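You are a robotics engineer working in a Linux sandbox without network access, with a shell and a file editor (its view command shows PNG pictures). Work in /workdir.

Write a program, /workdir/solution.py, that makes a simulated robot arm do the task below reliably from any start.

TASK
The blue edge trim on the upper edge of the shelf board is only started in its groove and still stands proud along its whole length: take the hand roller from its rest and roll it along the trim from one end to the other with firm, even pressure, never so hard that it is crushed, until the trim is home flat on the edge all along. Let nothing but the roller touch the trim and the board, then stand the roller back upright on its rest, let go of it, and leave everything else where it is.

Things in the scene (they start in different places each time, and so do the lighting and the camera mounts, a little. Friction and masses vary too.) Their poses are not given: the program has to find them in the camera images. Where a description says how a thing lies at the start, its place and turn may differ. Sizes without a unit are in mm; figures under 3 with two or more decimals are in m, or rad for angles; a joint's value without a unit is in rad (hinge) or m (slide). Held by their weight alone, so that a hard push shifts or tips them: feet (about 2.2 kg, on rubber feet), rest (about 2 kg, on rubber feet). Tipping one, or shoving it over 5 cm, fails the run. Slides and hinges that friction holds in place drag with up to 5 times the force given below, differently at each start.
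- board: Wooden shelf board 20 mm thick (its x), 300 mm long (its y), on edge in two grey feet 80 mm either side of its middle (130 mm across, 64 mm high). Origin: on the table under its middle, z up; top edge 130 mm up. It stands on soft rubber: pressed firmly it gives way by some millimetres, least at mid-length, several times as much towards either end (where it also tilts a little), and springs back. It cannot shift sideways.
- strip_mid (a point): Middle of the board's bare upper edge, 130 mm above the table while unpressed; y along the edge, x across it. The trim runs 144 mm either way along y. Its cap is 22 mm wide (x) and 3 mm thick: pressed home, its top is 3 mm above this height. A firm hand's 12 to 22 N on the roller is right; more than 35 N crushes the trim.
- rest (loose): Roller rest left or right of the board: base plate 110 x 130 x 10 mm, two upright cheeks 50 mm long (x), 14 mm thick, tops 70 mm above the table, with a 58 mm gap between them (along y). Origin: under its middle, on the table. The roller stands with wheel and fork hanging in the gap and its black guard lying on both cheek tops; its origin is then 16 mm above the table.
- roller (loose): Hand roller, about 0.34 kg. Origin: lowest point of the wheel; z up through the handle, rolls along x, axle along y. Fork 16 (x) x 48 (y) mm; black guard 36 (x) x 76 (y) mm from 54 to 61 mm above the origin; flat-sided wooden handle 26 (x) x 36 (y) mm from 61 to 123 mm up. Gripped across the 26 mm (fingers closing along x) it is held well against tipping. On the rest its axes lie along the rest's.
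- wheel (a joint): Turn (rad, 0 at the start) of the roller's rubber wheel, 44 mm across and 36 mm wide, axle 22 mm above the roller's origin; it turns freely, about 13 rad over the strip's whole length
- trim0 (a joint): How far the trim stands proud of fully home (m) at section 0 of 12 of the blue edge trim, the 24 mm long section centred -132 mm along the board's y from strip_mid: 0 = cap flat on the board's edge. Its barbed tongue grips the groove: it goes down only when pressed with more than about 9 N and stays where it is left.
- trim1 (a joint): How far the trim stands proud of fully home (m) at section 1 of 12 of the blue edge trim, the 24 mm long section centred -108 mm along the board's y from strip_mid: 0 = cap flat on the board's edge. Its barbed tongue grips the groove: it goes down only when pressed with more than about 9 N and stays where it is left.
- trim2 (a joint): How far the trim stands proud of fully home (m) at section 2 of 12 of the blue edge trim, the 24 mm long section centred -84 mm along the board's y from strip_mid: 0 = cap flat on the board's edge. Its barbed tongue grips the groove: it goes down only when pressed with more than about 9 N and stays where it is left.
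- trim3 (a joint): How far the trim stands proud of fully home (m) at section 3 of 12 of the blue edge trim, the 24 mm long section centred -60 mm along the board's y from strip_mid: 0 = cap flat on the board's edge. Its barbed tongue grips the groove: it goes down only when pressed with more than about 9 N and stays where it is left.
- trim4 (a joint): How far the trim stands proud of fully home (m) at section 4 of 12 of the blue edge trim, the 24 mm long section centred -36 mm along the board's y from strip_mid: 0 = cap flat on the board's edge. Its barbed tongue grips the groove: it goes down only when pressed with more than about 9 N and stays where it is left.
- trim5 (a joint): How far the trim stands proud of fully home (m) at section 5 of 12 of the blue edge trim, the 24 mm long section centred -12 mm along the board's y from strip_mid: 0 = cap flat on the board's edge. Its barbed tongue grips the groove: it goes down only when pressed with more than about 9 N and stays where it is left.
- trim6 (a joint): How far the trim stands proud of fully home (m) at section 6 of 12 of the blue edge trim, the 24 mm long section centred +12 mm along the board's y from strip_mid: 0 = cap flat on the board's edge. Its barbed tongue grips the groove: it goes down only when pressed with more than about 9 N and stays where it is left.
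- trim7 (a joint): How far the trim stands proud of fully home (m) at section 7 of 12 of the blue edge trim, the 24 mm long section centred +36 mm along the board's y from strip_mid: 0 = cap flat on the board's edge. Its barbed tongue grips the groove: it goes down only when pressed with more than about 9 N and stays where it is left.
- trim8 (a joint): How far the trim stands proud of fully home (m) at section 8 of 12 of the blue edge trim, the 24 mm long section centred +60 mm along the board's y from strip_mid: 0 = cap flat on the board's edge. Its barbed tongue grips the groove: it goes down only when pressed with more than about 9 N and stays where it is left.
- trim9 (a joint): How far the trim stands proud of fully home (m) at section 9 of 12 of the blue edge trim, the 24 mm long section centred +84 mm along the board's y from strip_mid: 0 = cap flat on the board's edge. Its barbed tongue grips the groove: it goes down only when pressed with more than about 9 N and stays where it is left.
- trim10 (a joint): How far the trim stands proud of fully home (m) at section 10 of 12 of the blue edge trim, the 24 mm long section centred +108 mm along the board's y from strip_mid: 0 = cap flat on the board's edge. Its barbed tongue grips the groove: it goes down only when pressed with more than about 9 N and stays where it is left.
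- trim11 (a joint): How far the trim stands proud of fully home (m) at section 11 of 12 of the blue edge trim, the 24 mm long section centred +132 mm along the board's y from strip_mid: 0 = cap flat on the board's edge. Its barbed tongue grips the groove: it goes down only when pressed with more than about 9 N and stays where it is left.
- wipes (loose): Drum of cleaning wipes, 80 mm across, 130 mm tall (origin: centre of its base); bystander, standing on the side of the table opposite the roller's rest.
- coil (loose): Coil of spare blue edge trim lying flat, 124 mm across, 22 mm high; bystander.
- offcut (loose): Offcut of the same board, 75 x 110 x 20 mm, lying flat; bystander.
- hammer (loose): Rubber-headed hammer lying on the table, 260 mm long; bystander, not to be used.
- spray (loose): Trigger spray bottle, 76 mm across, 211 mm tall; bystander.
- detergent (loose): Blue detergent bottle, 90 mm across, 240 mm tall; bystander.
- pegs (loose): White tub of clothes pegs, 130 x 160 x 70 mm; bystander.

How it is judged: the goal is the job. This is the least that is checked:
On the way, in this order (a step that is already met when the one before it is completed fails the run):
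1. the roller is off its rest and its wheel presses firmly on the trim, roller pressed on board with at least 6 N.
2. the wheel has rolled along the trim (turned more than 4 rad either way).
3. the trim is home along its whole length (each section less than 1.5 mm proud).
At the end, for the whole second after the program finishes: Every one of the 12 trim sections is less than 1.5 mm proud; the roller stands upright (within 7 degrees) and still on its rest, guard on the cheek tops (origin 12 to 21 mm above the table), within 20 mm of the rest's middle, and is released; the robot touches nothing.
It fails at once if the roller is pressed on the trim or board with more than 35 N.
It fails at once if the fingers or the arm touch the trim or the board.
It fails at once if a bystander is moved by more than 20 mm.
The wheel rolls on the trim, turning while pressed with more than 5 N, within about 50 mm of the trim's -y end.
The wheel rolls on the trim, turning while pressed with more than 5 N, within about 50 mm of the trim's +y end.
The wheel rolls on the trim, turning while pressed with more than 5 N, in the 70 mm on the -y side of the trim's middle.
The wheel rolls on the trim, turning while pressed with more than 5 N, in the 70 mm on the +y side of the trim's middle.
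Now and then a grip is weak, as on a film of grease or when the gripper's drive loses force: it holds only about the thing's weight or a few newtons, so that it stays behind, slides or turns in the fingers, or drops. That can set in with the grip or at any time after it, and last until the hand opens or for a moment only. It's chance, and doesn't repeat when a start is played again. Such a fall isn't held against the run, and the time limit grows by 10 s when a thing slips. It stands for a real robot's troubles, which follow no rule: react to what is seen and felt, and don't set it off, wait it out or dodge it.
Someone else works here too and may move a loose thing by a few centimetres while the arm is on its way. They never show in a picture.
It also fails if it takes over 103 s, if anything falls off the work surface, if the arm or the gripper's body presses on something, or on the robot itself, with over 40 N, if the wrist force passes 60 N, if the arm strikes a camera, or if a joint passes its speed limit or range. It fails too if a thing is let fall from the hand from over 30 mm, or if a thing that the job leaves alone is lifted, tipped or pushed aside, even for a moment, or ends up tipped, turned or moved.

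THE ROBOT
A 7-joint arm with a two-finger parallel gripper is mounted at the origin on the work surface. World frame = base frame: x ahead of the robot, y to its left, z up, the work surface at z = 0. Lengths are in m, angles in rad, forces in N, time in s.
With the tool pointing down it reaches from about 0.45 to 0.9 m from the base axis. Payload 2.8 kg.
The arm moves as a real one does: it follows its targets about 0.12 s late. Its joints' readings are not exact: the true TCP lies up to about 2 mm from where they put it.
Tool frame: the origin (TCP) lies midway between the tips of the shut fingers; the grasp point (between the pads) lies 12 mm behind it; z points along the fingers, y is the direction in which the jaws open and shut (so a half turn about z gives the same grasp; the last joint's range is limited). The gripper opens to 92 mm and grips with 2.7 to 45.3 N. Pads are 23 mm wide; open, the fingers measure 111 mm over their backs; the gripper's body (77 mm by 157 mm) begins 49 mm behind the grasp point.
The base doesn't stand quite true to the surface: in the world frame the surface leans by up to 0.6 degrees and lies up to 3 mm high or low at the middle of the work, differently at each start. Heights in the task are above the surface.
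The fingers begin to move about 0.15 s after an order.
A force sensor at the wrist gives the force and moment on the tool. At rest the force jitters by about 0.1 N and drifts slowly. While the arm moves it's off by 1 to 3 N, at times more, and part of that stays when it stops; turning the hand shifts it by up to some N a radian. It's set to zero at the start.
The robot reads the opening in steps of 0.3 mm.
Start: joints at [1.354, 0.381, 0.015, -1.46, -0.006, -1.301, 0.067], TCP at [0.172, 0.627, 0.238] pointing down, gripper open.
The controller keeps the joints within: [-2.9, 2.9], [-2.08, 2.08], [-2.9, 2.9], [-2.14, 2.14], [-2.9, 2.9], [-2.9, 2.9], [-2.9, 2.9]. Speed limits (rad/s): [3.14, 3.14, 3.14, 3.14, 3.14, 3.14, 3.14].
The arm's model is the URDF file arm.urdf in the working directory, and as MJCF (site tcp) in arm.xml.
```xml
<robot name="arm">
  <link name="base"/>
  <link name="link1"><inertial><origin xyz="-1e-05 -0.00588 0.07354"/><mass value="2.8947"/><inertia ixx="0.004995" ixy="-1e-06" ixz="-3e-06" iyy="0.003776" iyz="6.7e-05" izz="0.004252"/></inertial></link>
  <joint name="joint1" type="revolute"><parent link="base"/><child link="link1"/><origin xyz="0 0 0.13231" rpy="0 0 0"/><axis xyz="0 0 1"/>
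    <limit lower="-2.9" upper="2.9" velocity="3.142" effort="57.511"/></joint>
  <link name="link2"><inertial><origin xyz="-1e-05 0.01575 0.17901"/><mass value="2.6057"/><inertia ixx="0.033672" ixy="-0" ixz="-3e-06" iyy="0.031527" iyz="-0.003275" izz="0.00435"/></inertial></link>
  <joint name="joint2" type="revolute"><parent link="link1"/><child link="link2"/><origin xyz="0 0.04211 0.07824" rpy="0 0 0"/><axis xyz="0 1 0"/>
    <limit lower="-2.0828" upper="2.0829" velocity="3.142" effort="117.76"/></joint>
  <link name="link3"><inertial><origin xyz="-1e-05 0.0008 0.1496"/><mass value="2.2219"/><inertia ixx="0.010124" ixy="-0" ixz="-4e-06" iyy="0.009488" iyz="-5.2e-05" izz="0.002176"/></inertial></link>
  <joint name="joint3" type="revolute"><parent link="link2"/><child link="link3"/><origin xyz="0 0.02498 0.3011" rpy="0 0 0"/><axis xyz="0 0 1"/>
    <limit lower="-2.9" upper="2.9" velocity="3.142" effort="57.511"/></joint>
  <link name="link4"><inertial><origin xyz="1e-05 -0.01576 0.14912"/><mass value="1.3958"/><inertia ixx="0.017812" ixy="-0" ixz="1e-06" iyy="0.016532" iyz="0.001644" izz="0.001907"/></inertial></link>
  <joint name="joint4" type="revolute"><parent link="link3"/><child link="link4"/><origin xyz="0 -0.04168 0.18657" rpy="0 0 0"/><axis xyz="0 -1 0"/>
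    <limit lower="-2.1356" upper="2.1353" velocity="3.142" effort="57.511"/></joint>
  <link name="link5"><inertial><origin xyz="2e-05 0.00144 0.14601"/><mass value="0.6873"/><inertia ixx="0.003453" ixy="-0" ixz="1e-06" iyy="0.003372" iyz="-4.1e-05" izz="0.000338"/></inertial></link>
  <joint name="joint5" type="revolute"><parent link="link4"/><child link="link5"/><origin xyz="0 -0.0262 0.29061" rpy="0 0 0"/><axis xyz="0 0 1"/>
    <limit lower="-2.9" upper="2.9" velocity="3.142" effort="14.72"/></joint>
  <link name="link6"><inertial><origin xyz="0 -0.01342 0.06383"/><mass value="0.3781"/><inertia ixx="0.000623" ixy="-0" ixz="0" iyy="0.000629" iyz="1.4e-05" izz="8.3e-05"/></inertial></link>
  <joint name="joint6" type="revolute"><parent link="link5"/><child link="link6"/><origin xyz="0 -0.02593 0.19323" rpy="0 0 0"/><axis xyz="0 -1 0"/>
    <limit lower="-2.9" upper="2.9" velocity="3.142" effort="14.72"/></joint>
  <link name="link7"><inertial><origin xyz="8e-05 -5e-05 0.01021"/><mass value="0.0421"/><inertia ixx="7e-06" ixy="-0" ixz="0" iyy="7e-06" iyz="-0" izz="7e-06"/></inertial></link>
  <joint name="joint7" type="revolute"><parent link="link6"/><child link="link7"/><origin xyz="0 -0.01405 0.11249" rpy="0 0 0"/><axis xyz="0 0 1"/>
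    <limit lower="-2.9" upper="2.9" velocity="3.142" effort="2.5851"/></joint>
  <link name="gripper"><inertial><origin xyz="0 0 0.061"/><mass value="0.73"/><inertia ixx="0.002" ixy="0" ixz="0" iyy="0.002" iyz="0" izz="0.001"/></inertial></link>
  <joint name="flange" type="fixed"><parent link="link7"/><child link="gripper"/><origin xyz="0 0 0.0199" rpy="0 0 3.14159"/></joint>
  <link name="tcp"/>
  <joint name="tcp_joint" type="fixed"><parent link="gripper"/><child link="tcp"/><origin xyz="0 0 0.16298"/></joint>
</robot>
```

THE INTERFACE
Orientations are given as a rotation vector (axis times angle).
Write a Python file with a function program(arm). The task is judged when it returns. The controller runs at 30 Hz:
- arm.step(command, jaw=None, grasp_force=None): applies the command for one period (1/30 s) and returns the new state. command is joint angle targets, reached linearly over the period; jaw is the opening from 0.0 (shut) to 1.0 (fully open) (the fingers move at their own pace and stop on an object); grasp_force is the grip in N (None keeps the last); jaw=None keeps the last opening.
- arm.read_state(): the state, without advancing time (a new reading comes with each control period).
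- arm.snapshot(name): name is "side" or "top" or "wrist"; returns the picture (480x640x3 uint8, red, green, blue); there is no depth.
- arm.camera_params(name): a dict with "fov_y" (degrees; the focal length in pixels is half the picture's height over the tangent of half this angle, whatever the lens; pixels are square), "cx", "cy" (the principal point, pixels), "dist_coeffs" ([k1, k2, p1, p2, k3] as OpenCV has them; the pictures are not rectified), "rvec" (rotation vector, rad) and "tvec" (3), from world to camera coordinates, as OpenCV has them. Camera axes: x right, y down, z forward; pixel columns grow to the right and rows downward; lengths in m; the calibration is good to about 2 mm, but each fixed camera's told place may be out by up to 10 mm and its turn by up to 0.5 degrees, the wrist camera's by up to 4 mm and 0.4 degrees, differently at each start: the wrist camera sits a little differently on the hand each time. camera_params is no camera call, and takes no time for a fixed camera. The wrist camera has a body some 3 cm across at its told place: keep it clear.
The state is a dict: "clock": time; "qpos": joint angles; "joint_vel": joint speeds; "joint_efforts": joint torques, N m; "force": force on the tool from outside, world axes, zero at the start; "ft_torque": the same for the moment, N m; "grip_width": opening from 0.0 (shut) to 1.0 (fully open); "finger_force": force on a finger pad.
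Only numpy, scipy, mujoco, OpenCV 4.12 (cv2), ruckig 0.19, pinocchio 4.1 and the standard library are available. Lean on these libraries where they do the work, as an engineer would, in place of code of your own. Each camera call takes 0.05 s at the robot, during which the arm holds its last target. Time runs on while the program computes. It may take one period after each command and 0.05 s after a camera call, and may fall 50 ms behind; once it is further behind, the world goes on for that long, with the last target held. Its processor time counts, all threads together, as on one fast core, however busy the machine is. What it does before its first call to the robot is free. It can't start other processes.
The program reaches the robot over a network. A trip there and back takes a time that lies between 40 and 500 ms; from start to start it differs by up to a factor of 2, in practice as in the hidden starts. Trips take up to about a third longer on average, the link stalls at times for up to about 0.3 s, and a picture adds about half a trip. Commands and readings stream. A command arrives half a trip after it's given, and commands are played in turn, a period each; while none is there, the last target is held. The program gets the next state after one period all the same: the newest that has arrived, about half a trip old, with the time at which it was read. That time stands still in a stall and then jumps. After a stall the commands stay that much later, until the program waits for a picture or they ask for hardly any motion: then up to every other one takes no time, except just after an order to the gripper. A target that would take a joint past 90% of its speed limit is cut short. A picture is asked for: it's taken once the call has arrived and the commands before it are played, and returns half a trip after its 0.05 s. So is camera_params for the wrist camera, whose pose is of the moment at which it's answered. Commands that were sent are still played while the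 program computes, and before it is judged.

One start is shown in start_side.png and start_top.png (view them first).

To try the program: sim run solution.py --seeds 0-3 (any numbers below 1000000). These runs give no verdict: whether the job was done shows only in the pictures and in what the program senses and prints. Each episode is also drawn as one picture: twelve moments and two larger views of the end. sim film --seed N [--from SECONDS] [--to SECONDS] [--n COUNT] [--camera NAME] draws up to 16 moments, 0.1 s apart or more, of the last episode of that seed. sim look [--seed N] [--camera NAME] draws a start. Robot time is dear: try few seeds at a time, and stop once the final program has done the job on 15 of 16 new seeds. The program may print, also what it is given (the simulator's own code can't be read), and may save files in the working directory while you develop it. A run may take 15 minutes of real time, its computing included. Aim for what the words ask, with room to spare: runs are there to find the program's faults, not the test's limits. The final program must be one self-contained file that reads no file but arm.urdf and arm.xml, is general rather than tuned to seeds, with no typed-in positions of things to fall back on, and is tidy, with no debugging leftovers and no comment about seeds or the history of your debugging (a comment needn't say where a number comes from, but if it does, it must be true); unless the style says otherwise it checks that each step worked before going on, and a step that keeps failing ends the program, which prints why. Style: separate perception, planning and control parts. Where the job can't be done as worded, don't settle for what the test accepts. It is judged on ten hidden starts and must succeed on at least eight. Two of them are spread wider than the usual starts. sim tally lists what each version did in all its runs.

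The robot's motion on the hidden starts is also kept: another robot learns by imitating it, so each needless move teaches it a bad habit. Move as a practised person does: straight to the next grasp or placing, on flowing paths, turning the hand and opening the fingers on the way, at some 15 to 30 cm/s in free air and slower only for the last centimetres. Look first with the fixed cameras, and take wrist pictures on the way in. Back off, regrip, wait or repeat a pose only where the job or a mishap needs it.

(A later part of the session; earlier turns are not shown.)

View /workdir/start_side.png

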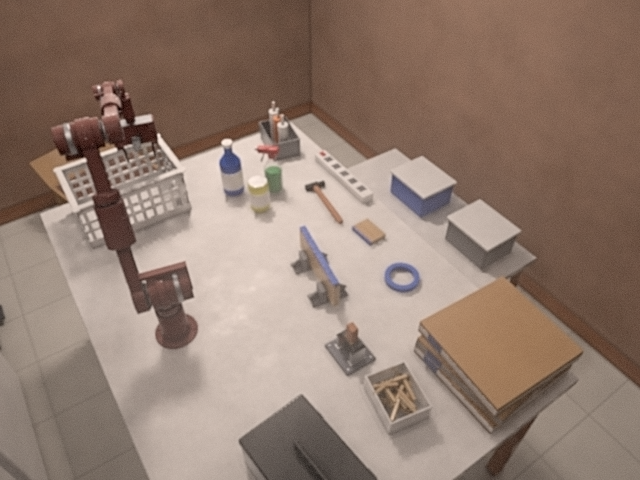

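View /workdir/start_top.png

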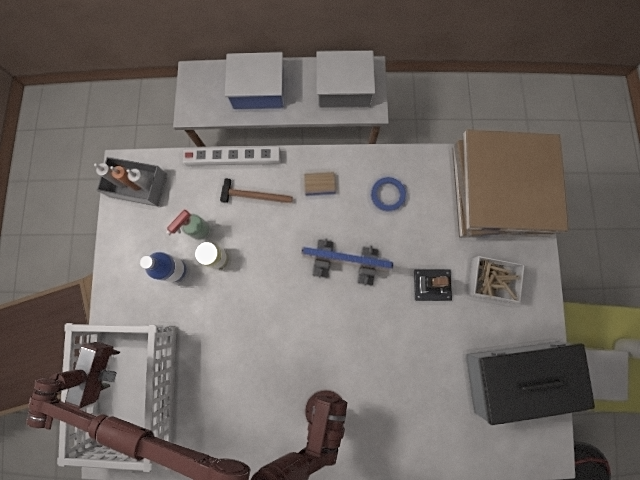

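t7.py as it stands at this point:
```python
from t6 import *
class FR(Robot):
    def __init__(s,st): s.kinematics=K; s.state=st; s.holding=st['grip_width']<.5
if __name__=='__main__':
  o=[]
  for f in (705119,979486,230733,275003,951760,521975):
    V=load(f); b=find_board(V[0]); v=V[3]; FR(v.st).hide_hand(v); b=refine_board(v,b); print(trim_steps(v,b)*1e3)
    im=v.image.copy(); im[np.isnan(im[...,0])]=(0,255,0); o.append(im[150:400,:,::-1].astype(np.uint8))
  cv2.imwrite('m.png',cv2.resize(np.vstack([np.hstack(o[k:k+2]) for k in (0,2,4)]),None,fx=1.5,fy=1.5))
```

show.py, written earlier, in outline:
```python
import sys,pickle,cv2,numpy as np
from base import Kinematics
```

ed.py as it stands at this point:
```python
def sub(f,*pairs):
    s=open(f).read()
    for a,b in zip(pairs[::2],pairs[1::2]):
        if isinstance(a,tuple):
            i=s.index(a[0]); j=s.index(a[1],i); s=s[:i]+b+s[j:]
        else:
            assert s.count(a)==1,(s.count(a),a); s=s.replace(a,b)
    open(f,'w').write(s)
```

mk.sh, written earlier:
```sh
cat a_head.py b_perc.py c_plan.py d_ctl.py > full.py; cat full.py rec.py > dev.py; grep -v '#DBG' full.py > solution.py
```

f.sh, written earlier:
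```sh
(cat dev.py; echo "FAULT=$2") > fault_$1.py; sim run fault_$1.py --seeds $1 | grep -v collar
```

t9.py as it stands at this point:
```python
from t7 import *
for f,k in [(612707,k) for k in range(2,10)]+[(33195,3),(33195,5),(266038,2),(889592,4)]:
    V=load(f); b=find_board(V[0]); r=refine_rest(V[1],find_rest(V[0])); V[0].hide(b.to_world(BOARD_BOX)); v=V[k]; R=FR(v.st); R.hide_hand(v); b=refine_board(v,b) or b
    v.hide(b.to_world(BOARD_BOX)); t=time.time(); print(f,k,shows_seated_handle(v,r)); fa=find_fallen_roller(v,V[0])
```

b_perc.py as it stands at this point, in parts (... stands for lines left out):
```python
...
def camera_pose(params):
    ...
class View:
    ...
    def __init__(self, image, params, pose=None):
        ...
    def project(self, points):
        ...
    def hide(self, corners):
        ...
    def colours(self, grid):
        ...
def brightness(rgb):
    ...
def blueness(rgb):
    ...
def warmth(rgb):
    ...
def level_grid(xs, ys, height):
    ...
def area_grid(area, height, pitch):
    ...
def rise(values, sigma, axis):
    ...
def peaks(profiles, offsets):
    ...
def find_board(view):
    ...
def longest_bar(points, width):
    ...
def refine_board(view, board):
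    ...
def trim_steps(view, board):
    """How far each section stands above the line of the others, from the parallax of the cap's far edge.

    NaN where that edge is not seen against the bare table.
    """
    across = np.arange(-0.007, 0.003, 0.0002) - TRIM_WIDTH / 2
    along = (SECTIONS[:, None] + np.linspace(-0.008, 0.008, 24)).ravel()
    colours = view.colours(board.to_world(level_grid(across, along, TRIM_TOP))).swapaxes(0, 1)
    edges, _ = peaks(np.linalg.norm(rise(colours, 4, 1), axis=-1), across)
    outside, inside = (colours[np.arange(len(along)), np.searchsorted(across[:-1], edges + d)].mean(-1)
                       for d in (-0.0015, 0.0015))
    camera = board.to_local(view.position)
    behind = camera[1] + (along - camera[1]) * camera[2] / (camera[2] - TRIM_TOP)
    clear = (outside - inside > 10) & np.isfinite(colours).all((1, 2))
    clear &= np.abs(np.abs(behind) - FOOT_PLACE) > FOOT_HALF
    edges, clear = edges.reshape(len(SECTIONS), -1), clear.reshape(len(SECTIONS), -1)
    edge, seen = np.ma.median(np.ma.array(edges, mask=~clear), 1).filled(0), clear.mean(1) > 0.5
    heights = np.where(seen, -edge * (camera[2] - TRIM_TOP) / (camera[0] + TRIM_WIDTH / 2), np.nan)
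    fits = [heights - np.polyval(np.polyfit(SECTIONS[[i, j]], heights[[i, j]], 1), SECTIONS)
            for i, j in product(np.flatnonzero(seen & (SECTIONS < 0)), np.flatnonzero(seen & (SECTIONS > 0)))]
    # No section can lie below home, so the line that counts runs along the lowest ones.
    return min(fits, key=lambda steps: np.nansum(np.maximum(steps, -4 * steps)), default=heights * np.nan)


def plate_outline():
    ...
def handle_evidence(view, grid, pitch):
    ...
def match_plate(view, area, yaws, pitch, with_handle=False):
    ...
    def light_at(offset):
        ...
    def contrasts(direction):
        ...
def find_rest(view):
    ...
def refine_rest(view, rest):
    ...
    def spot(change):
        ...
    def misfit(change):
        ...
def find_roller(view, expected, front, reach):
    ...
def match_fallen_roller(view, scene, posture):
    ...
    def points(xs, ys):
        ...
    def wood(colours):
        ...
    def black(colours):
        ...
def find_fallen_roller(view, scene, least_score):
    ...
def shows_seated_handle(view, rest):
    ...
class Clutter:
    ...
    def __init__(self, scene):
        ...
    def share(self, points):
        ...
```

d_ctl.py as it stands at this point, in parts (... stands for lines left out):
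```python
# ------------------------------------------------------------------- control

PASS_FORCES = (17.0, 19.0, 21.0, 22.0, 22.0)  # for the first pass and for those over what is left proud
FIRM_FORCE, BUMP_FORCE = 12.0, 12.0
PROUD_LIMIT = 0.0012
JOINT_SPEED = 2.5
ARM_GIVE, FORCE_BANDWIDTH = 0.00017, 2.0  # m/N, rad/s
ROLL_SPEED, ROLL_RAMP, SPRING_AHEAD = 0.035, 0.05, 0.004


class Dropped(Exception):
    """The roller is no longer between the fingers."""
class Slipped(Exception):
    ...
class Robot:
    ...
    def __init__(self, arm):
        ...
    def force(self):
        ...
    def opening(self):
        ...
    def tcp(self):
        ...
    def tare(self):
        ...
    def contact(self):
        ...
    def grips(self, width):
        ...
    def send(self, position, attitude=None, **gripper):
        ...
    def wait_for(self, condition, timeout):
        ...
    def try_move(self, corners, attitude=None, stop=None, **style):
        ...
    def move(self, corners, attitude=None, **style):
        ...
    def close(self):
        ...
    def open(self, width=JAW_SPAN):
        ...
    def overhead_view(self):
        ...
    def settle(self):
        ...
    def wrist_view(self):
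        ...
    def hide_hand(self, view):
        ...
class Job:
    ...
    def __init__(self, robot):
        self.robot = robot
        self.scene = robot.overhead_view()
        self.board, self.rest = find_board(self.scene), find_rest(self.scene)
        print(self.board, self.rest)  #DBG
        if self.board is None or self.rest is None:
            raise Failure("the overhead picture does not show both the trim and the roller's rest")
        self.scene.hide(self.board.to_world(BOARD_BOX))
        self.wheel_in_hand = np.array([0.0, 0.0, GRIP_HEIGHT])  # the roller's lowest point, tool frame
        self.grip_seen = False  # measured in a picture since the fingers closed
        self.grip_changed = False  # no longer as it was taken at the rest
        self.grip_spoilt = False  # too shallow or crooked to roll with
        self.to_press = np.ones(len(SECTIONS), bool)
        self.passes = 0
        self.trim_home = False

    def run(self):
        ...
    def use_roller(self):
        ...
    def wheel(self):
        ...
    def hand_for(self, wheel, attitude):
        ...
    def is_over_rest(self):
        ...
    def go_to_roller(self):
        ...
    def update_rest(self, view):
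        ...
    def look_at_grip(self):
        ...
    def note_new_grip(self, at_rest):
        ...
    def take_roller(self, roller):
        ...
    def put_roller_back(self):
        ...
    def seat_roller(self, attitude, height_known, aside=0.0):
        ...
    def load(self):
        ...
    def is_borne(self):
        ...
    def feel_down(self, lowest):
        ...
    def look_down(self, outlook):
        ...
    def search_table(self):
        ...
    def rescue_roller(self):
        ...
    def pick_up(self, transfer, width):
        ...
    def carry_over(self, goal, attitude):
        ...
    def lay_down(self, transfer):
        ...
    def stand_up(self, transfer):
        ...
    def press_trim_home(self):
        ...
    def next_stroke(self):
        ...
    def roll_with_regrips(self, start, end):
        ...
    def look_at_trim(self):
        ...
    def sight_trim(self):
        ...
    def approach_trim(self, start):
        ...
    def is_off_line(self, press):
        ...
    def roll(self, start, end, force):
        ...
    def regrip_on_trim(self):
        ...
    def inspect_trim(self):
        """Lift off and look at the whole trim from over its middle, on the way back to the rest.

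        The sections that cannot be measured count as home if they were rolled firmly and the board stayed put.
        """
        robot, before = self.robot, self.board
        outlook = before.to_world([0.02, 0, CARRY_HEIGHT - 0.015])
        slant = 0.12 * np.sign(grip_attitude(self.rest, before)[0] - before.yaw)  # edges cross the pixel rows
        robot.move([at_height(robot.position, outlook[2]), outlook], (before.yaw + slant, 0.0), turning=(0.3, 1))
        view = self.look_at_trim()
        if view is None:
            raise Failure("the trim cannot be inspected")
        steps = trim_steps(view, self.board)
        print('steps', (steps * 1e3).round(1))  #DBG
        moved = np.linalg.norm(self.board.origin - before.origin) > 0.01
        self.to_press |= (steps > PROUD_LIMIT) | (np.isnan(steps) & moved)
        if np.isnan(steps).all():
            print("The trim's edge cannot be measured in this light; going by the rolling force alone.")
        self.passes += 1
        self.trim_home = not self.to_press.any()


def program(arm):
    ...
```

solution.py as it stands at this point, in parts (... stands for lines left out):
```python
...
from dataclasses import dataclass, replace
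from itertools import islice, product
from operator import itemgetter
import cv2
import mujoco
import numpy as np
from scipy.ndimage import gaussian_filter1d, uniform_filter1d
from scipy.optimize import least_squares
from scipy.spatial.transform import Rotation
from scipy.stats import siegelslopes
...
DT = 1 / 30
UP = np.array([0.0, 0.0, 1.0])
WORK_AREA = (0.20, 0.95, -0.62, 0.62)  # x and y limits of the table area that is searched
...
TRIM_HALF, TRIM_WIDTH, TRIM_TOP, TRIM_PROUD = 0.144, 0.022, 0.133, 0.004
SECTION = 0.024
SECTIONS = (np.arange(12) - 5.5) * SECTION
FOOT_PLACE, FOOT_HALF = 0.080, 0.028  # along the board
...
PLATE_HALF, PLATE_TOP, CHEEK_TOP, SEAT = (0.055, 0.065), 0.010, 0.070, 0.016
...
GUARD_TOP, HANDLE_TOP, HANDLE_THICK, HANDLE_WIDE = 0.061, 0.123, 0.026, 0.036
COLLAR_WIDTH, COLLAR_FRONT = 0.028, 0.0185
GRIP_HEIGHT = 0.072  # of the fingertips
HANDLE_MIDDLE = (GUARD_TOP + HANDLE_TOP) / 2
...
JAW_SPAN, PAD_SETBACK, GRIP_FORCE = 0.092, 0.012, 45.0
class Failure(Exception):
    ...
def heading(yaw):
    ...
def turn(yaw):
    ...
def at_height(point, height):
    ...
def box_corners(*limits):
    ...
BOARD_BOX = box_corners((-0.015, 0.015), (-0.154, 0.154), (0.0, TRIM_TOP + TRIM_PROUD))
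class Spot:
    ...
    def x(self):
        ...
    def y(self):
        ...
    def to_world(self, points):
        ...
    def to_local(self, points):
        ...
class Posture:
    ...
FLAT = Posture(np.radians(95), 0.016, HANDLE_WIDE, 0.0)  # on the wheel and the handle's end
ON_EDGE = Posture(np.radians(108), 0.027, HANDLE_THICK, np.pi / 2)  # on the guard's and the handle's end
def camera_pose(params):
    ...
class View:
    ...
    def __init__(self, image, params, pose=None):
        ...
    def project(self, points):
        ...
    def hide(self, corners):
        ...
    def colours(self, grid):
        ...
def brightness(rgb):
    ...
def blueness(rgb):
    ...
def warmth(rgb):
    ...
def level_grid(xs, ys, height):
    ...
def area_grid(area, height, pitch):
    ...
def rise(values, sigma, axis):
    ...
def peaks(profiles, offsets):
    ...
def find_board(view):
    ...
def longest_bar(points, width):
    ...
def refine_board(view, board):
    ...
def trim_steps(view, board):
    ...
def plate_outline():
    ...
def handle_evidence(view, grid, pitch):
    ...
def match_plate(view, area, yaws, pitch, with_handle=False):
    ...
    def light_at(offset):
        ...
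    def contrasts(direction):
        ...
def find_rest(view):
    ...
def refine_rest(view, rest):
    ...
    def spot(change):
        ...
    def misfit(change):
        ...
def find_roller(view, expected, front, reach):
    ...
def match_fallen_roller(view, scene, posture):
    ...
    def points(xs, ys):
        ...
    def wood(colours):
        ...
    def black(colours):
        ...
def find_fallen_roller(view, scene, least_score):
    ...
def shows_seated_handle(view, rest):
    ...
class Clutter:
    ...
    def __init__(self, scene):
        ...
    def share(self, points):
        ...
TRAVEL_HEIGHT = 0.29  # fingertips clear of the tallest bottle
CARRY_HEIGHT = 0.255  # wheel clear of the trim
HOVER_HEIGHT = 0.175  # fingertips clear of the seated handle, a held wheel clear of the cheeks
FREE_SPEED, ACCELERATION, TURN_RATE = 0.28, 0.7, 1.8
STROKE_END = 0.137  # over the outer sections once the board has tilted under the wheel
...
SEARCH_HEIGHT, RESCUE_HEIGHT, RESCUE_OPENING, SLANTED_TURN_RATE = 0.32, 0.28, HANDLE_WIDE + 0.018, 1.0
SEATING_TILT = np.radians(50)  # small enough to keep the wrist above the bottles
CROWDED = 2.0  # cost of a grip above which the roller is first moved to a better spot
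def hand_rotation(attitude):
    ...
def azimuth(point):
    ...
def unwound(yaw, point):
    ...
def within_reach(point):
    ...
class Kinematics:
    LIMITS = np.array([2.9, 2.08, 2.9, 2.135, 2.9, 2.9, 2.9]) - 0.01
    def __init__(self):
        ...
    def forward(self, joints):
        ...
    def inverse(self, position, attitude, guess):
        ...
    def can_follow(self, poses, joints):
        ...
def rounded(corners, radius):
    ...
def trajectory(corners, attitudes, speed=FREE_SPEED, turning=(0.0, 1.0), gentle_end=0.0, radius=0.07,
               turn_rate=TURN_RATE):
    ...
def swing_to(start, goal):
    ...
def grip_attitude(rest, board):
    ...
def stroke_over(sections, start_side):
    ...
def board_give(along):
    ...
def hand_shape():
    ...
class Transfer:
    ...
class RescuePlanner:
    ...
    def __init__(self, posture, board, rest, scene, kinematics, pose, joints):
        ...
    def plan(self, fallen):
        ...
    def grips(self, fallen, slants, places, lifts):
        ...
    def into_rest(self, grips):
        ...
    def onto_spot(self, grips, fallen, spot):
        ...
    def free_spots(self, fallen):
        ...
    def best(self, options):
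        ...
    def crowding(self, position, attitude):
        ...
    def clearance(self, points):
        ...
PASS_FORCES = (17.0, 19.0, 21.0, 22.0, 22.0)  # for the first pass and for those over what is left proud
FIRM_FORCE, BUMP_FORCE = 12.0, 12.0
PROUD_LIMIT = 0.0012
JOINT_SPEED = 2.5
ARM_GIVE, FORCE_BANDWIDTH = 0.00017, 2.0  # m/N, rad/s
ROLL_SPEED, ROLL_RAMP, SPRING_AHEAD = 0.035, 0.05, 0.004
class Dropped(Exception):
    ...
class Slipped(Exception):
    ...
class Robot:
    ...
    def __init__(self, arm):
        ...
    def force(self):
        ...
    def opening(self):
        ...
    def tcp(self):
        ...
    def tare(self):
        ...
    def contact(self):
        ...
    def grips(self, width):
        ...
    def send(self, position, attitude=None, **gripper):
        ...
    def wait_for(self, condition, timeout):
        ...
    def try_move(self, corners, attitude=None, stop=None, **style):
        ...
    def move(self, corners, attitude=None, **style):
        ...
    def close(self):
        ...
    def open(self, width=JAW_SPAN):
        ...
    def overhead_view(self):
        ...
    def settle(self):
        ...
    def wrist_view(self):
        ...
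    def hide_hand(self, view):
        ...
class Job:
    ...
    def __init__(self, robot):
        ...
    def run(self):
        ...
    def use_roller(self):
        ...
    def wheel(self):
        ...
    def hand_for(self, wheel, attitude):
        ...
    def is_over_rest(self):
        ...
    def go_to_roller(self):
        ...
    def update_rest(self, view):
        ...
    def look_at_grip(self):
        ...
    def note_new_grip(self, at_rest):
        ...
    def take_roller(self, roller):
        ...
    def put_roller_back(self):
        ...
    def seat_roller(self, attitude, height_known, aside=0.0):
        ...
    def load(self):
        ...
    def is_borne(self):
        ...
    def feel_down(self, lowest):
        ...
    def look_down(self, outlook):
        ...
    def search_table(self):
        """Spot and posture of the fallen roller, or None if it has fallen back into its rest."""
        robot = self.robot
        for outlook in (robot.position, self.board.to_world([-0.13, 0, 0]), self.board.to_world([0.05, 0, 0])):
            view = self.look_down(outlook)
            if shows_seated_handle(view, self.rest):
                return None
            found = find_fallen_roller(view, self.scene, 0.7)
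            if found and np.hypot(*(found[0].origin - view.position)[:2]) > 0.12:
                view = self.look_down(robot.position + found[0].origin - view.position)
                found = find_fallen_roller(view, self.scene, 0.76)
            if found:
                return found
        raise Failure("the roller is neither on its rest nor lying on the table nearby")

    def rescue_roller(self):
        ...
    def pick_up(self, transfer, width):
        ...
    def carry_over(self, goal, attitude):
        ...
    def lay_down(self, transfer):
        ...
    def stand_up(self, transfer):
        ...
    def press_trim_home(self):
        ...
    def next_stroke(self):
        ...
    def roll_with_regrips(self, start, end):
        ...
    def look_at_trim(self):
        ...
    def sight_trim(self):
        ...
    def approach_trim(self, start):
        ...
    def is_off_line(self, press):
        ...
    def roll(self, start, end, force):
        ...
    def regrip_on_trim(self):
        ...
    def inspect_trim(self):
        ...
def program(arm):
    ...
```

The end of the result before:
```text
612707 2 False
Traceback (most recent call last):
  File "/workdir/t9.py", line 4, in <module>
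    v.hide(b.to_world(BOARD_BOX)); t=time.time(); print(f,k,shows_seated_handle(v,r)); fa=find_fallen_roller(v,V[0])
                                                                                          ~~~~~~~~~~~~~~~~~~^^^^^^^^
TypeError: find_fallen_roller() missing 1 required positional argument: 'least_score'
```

```bash
cd /workdir; sed -i 's/roller(v,V\[0\])/roller(v,V[0],.7)/' t9.py; python3 t9.py
```

```text
612707 2 False
fallen 0.036 0.55572265 [ 0.41 -0.04  0.02] 5.166174585903215
fallen 0.026 0.9157921 [ 0.41 -0.03  0.04] 5.270894341022875
612707 3 False
fallen 0.036 0.5804256 [ 0.42 -0.03  0.02] 6.1086523819801535
fallen 0.026 0.9412519 [ 0.42 -0.03  0.04] 5.270894341022875
612707 4 False
fallen 0.036 0.5937764 [0.44 0.17 0.02] 4.031710572106902
fallen 0.026 0.92643774 [0.44 0.16 0.04] 4.206243497306334
612707 5 False
fallen 0.036 0.5987396 [0.45 0.34 0.02] 4.153883619746504
fallen 0.026 0.7414221 [0.44 0.16 0.04] 3.717551306747922
612707 6 False
fallen 0.036 0.58096784 [0.46 0.18 0.02] 4.153883619746504
fallen 0.026 0.86498183 [0.44 0.16 0.04] 4.171336912266447
612707 7 False
fallen 0.036 0.60791767 [0.45 0.34 0.02] 1.0122909661567112
fallen 0.026 0.748884 [0.64 0.19 0.04] 5.078908123303498
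612707 8 False
fallen 0.036 0.80724233 [0.44 0.17 0.02] 3.9793506945470716
fallen 0.026 0.83496374 [0.44 0.16 0.04] 4.241150082346221
612707 9 False
fallen 0.036 0.60309935 [0.44 0.17 0.02] 4.031710572106902
fallen 0.026 0.9353474 [0.44 0.16 0.04] 4.206243497306334
33195 3 False
fallen 0.036 0.92348427 [ 0.5  -0.21  0.02] 4.642575810304916
fallen 0.026 0.89314705 [ 0.5  -0.21  0.04] 4.468042885105484
33195 5 False
fallen 0.036 0.86682147 [ 0.62 -0.26  0.02] 3.612831551628262
fallen 0.026 0.88733596 [ 0.61 -0.26  0.04] 3.5081117965086026
266038 2 False
fallen 0.036 0.9114547 [0.44 0.1  0.02] 2.3038346126325147
fallen 0.026 0.78391045 [0.43 0.1  0.04] 4.60766922526503
889592 4 False
fallen 0.036 0.915485 [0.8  0.14 0.02] 4.869468613064179
fallen 0.026 0.8508562 [0.79 0.13 0.04] 4.834562028024292
```

```bash
cd /workdir; sed -i 's/self.scene, 0.76)/self.scene, 0.8)/; s/self.scene, 0.7)/self.scene, 0.76)/' d_ctl.py; sh mk.sh; sh f.sh 18 "('drop',1.1,.3)" | grep -v 'Spot('; awk 'length>120' solution.py; grep -n "print(" solution.py; sim run solution.py --seeds 2000-2007
```

```text
seed 18: ran (13.36 s, 0.46 s of it while the program computed)
  peaks (forces smoothed over 0.04 s; joint_speed as a share of its limit): {'wrist_N': 4.54, 'joint_speed': 0.44}
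  printed:
    FAULT ('drop', 1.1, 0.3) 9.4083
    The roller has left the fingers.
    fallen 0.036 0.6623451 [ 0.44687731 -0.02401873  0.024     ] 4.834562028024292
    fallen 0.026 0.9314523 [ 0.45187731 -0.04301873  0.035     ] 4.625122517784973
    11.8083 None
    Stopped: the fallen roller lies where the hand cannot take it safely.
    LOG d/r_612707.pkl
seed 18 drawn, picture: /workdir/pics/film_38_18.png
1 run
861:                print("The roller has left the fingers.")
871:            print("The roller has slipped in the fingers; taking a new grip at the rest.")
945:            print("The fingers met something on the way to the handle.")
952:            print("The grip is not firm.")
1048:                print("The roller has left the fingers again.")
1123:                    print("The wheel has lost the trim; looking again.")
1211:        print("The grip gave way; renewing it with the roller standing on the trim.")
1244:            print("The trim's edge cannot be measured in this light; going by the rolling force alone.")
1252:        print("The trim is home and the roller is back on its rest.")
1254:        print(f"Stopped: {reason}.")
seed 2000: ran (58.02 s, 0.23 s of it while the program computed)
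  peaks (forces smoothed over 0.04 s; joint_speed as a share of its limit): {'wrist_N': 20.21, 'joint_speed': 0.49}; upsets: ['feet was moved 18 mm at 10.7 s']
  printed:
    Stopped: the trim stays proud at [132.] mm from its middle.
seed 2001: ran (28.12 s, 0.33 s of it while the program computed)
  peaks (forces smoothed over 0.04 s; joint_speed as a share of its limit): {'wrist_N': 21.21, 'joint_speed': 0.47}
  printed:
    The trim is home and the roller is back on its rest.
seed 2002: ran (27.82 s, 0.28 s of it while the program computed)
  peaks (forces smoothed over 0.04 s; joint_speed as a share of its limit): {'wrist_N': 18.09, 'joint_speed': 0.52}
  printed:
    The trim is home and the roller is back on its rest.
seed 2003: ran (31.88 s, 0.2 s of it while the program computed)
  peaks (forces smoothed over 0.04 s; joint_speed as a share of its limit): {'wrist_N': 17.67, 'joint_speed': 0.5}
  printed:
    The trim is home and the roller is back on its rest.
seed 2004: ran (41.69 s, 0.47 s of it while the program computed)
  peaks (forces smoothed over 0.04 s; joint_speed as a share of its limit): {'wrist_N': 17.57, 'joint_speed': 0.44}; upsets: ['feet was moved 35 mm at 9.0 s']
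  printed:
    The wheel has lost the trim; looking again.
    The trim is home and the roller is back on its rest.
seed 2005: ran (30.85 s, 0.14 s of it while the program computed)
  peaks (forces smoothed over 0.04 s; joint_speed as a share of its limit): {'wrist_N': 17.42, 'joint_speed': 0.48}
  printed:
    The trim is home and the roller is back on its rest.
seed 2006: ran (34.47 s, 0.27 s of it while the program computed)
  peaks (forces smoothed over 0.04 s; joint_speed as a share of its limit): {'wrist_N': 19.31, 'joint_speed': 0.47}; upsets: ['feet was moved 24 mm at 10.5 s']
  printed:
    The wheel has lost the trim; looking again.
    The trim is home and the roller is back on its rest.
seed 2007: ran (40.81 s, 0.23 s of it while the program computed)
  peaks (forces smoothed over 0.04 s; joint_speed as a share of its limit): {'wrist_N': 18.48, 'joint_speed': 0.49}; upsets: ['feet was moved 34 mm at 10.7 s']
  printed:
    The trim is home and the roller is back on its rest.
seed 2000 drawn, picture: /workdir/pics/film_46_2000.png
seed 2001 drawn, picture: /workdir/pics/film_46_2001.png
seed 2002 drawn, picture: /workdir/pics/film_46_2002.png
seed 2003 drawn, picture: /workdir/pics/film_46_2003.png
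seed 2004 drawn, picture: /workdir/pics/film_46_2004.png
seed 2005 drawn, picture: /workdir/pics/film_46_2005.png
seed 2006 drawn, picture: /workdir/pics/film_46_2006.png
seed 2007 drawn, picture: /workdir/pics/film_46_2007.png
8 run
```

```bash
cd /workdir; sim run dev.py --seeds 2000 | grep -e steps -e LOG -e rolled -e Stop -e home > o.txt; cat o.txt; cat > t11.py <<'E'
from t7 import *
from show import plot
import re
f0=re.search(r'r_(\d+)',open('o.txt').read())[1]; o=[]
for f,k in ((f0,-3),(803042,3),(800981,3),(246493,3),(520277,3)):
    V=load(f); b=find_board(V[0]); view=V[k]; raw=view.image.copy(); FR(view.st).hide_hand(view); board=refine_board(view,b); print(trim_steps(view,board)*1e3)
    across = np.arange(-0.007, 0.003, 0.0002) - TRIM_WIDTH / 2; along=np.arange(-.143,.143,.0005)
    c=view.colours(board.to_world(level_grid(across, along, TRIM_TOP)))
    E=np.array([peaks(abs(rise(uniform_filter1d(np.nan_to_num(c[...,i].T),5,0),4,1)),across)[0]*1e3 for i in range(3)]).T; m=np.median(E[:,1])
    o.append(plot(-along[::-1]*100,[np.clip(E[::-1],m-.8,m+.5)],[str(f)],W=1560,H=230))
    if f==f0: o.append(cv2.resize(raw[205:335,80:600,::-1].astype(np.uint8),None,fx=3,fy=3,interpolation=cv2.INTER_CUBIC))
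cv2.imwrite('z.png',np.vstack(o))
E
python3 t11.py
```

View /workdir/z.png

```text
    rolled 0.13636857162765464 0.12829514899607833 0
    steps [0.3 0.  0.3 nan nan nan nan nan nan 0.  0.8 1.4]
    rolled 0.129203866513952 0.1288059184369002 0
    steps [0.3 0.  0.3 nan nan nan nan nan nan 0.  0.6 1.3]
    rolled 0.12903096437554315 0.1280236058215524 0
    steps [0.2 0.  0.2 nan nan nan nan nan nan 0.  0.8 1.4]
    rolled 0.12914270759263277 0.12857510483101448 0
    steps [0.3 0.  0.3 nan nan nan nan nan nan 0.  0.7 1.3]
    rolled 0.12919286609408523 0.12840195182585037 0
    steps [0.2 0.  0.2 nan nan nan nan nan nan 0.  0.7 1.2]
    Stopped: the trim stays proud at [132.] mm from its middle.
    LOG d/r_501903.pkl
[0.27 0.   0.23  nan  nan  nan  nan  nan  nan 0.   0.69 1.23]
[0.45 0.   0.34  nan  nan  nan  nan  nan  nan 0.   0.08 0.36]
[ 0.     nan   nan   nan   nan   nan   nan -0.19   nan  0.    0.43  0.91]
[0.12 0.   0.24  nan  nan  nan  nan  nan  nan 0.   0.39 0.68]
[0.31 0.   0.35  nan  nan  nan  nan  nan  nan 0.   0.37 0.62]
```

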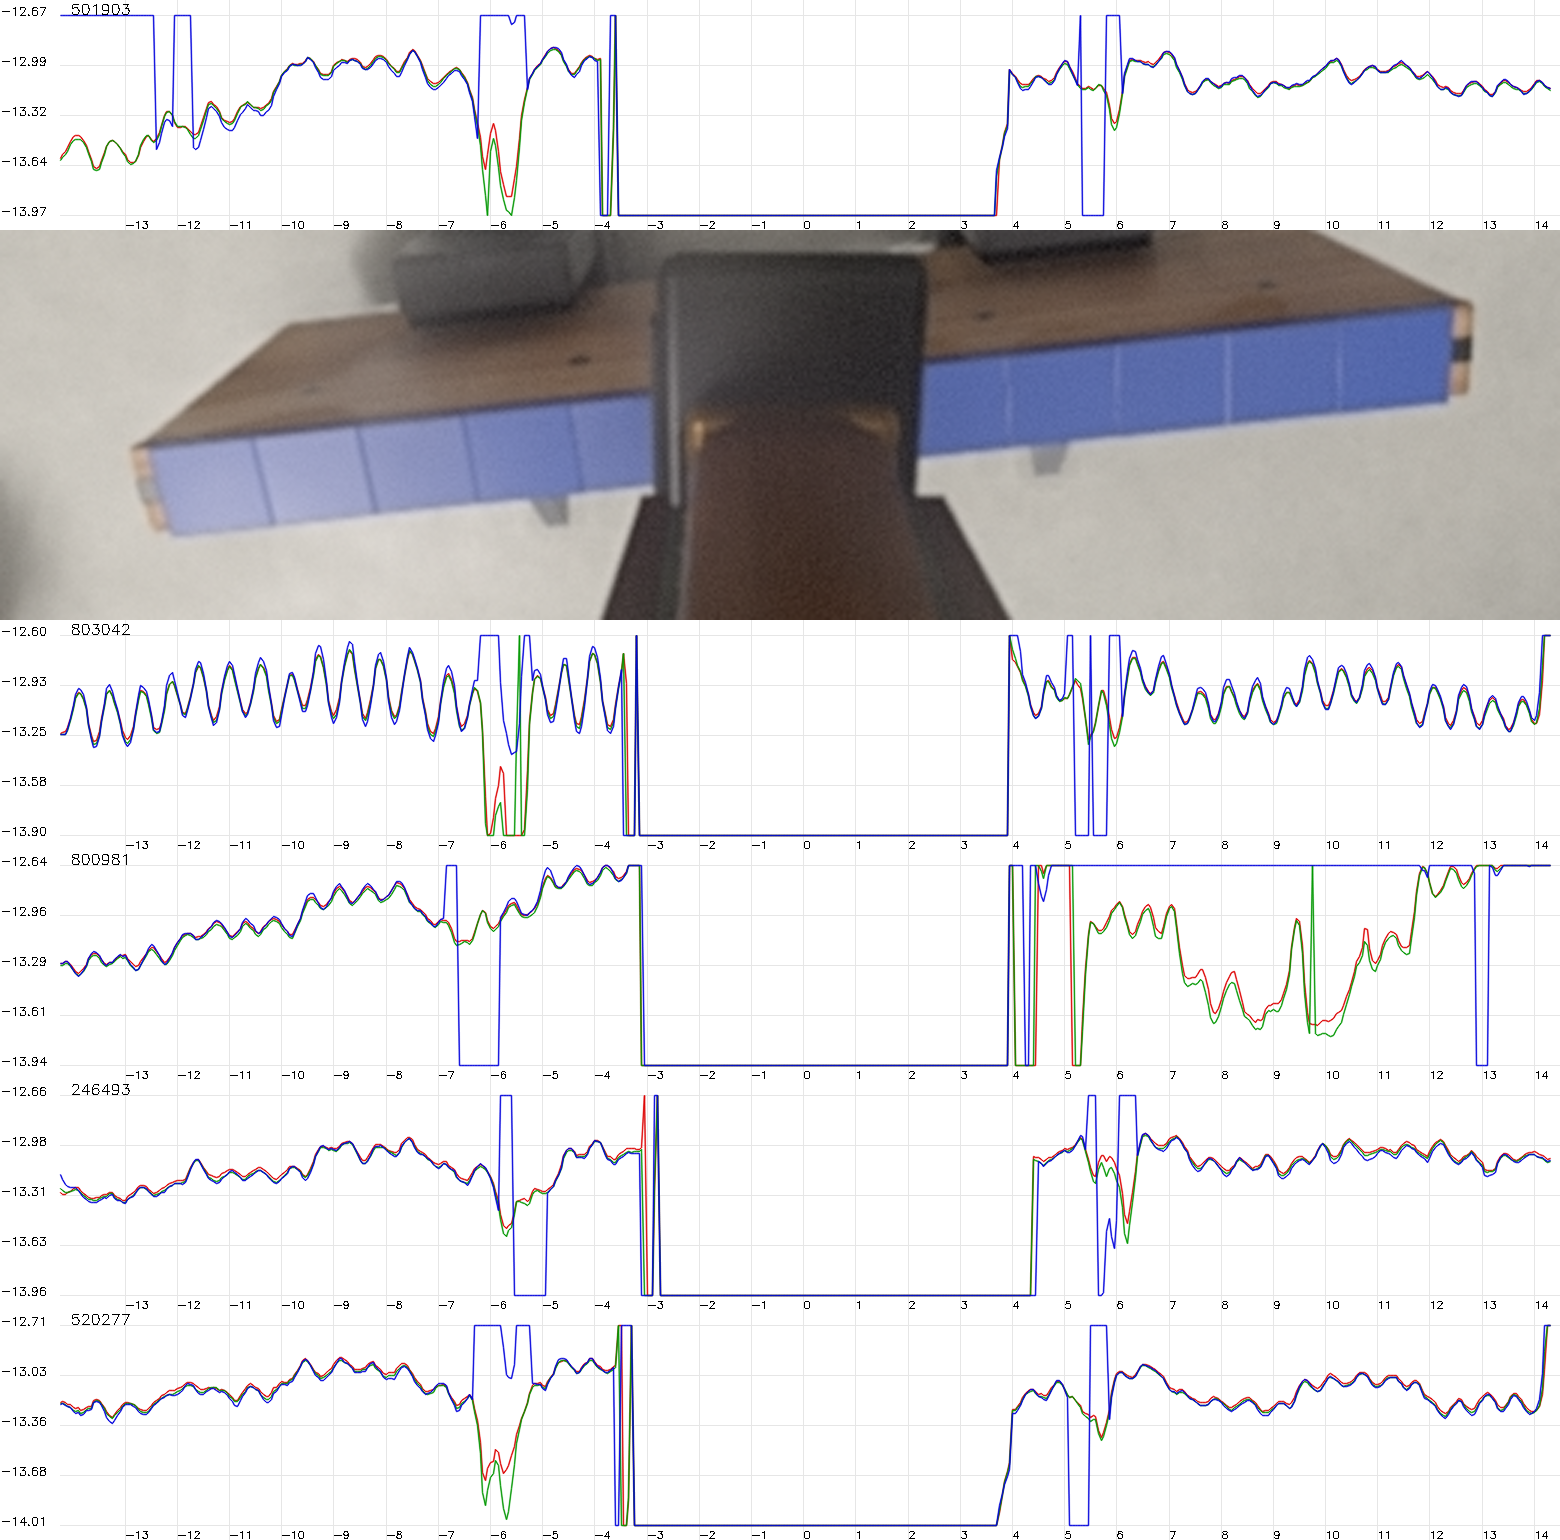

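```bash
cd /workdir; python3 - <<'E'
from ed import sub
sub('b_perc.py',"    return min(fits, key=lambda steps: np.nansum(np.maximum(steps, -4 * steps)), default=heights * np.nan)\n",
'''    steps = min(fits, key=lambda fit: np.nansum(np.maximum(fit, -4 * fit)), default=heights * np.nan)
    # Glare or shade blurs the edge and shifts it a little, so there only a large step can be told.
    faint = np.median((inside / outside).reshape(clear.shape), 1) > 0.7
    return np.where(faint & (steps < 0.002), np.nan, steps)
''')
sub('d_ctl.py',"        self.to_press |= (steps > PROUD_LIMIT) | (np.isnan(steps) & moved)\n",
"""        proud = steps > np.where(self.pressed_again & (not moved), PROUD_LIMITS[1], PROUD_LIMITS[0])
        self.pressed_again |= proud
        self.to_press |= proud | (np.isnan(steps) & moved)
""","PROUD_LIMIT = 0.0012\n","PROUD_LIMITS = (0.0012, 0.0015)  # step that calls for a second, harder press, and for any further one\n",
"        self.passes = 0\n","        self.pressed_again = np.zeros(len(SECTIONS), bool)\n        self.passes = 0\n")
E
sh mk.sh; python3 t11.py; cat > t12.py <<'E'
from t7 import *
import io,contextlib,os,re
for f in sorted(glob.glob('d/r_*'),key=os.path.getmtime)[2:]:
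    V=load(re.search(r'r_(\d+)',f)[1]); s=io.StringIO()
    with contextlib.redirect_stdout(s):
        r=refine_rest(V[1],find_rest(V[0])); find_roller(V[1],r.origin+UP*SEAT,K.forward(V[1].st['qpos'])[1][:,0],.012)
        for v in V[2:]:
            if abs(v.st['grip_width']*92-26)<1: p,A=K.forward(v.st['qpos']); find_roller(v,p-UP*GRIP_HEIGHT,A[:,0],.028)
    print(f,[round(float(x)) for x in re.findall(r'collar (\S+)',s.getvalue())])
E
python3 t12.py
```

```text
[0.27 0.   0.23  nan  nan  nan  nan  nan  nan  nan  nan  nan]
[0.45 0.   0.34  nan  nan  nan  nan  nan  nan  nan  nan  nan]
[  nan   nan   nan   nan   nan   nan   nan -0.19   nan  0.    0.43  0.91]
[0.12 0.   0.24  nan  nan  nan  nan  nan  nan 0.   0.39 0.68]
[0.31 0.   0.35  nan  nan  nan  nan  nan  nan  nan  nan  nan]
d/r_865391.pkl [26, 24, 27]
d/r_44858.pkl [22, 31, 29]
d/r_241675.pkl [15, 18]
d/r_870151.pkl [28, 28, 29, 29, 35]
d/r_979486.pkl [19, 37, 36, 23]
d/r_705119.pkl [16, 20, 23, 23]
d/r_275003.pkl [13, 21, 22, 18]
d/r_230733.pkl [20, 20, 24, 30]
d/r_951760.pkl [25, 23, 26, 34]
d/r_521975.pkl [19, 21, 26, 28]
d/r_452609.pkl [24, 19, 20, 23, 23, 33]
d/r_889592.pkl [19, 36]
d/r_800981.pkl [17, 26, 25, 19]
d/r_803042.pkl [15, 22, 24, 23]
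d/r_986102.pkl [14, 30, 30, 29, 30, 20]
d/r_721949.pkl [17, 24, 23, 23, 22]
d/r_246493.pkl [21, 16, 23, 31]
d/r_340497.pkl [19, 36, 35, 26]
d/r_520277.pkl [12, 16, 16, 12]
d/r_814879.pkl [18, 21, 24, 22]
d/r_554163.pkl [19, 30, 30, 29, 26]
d/r_266038.pkl [14, 24, 24, 24, 25, 18]
d/r_59053.pkl [24, 26, 26, 26, 26, 27, 34]
d/r_33195.pkl [17, 32, 32, 26]
d/r_612707.pkl [20]
d/r_501903.pkl [14, 14, 17, 17, 17, 17, 17, 18]
```

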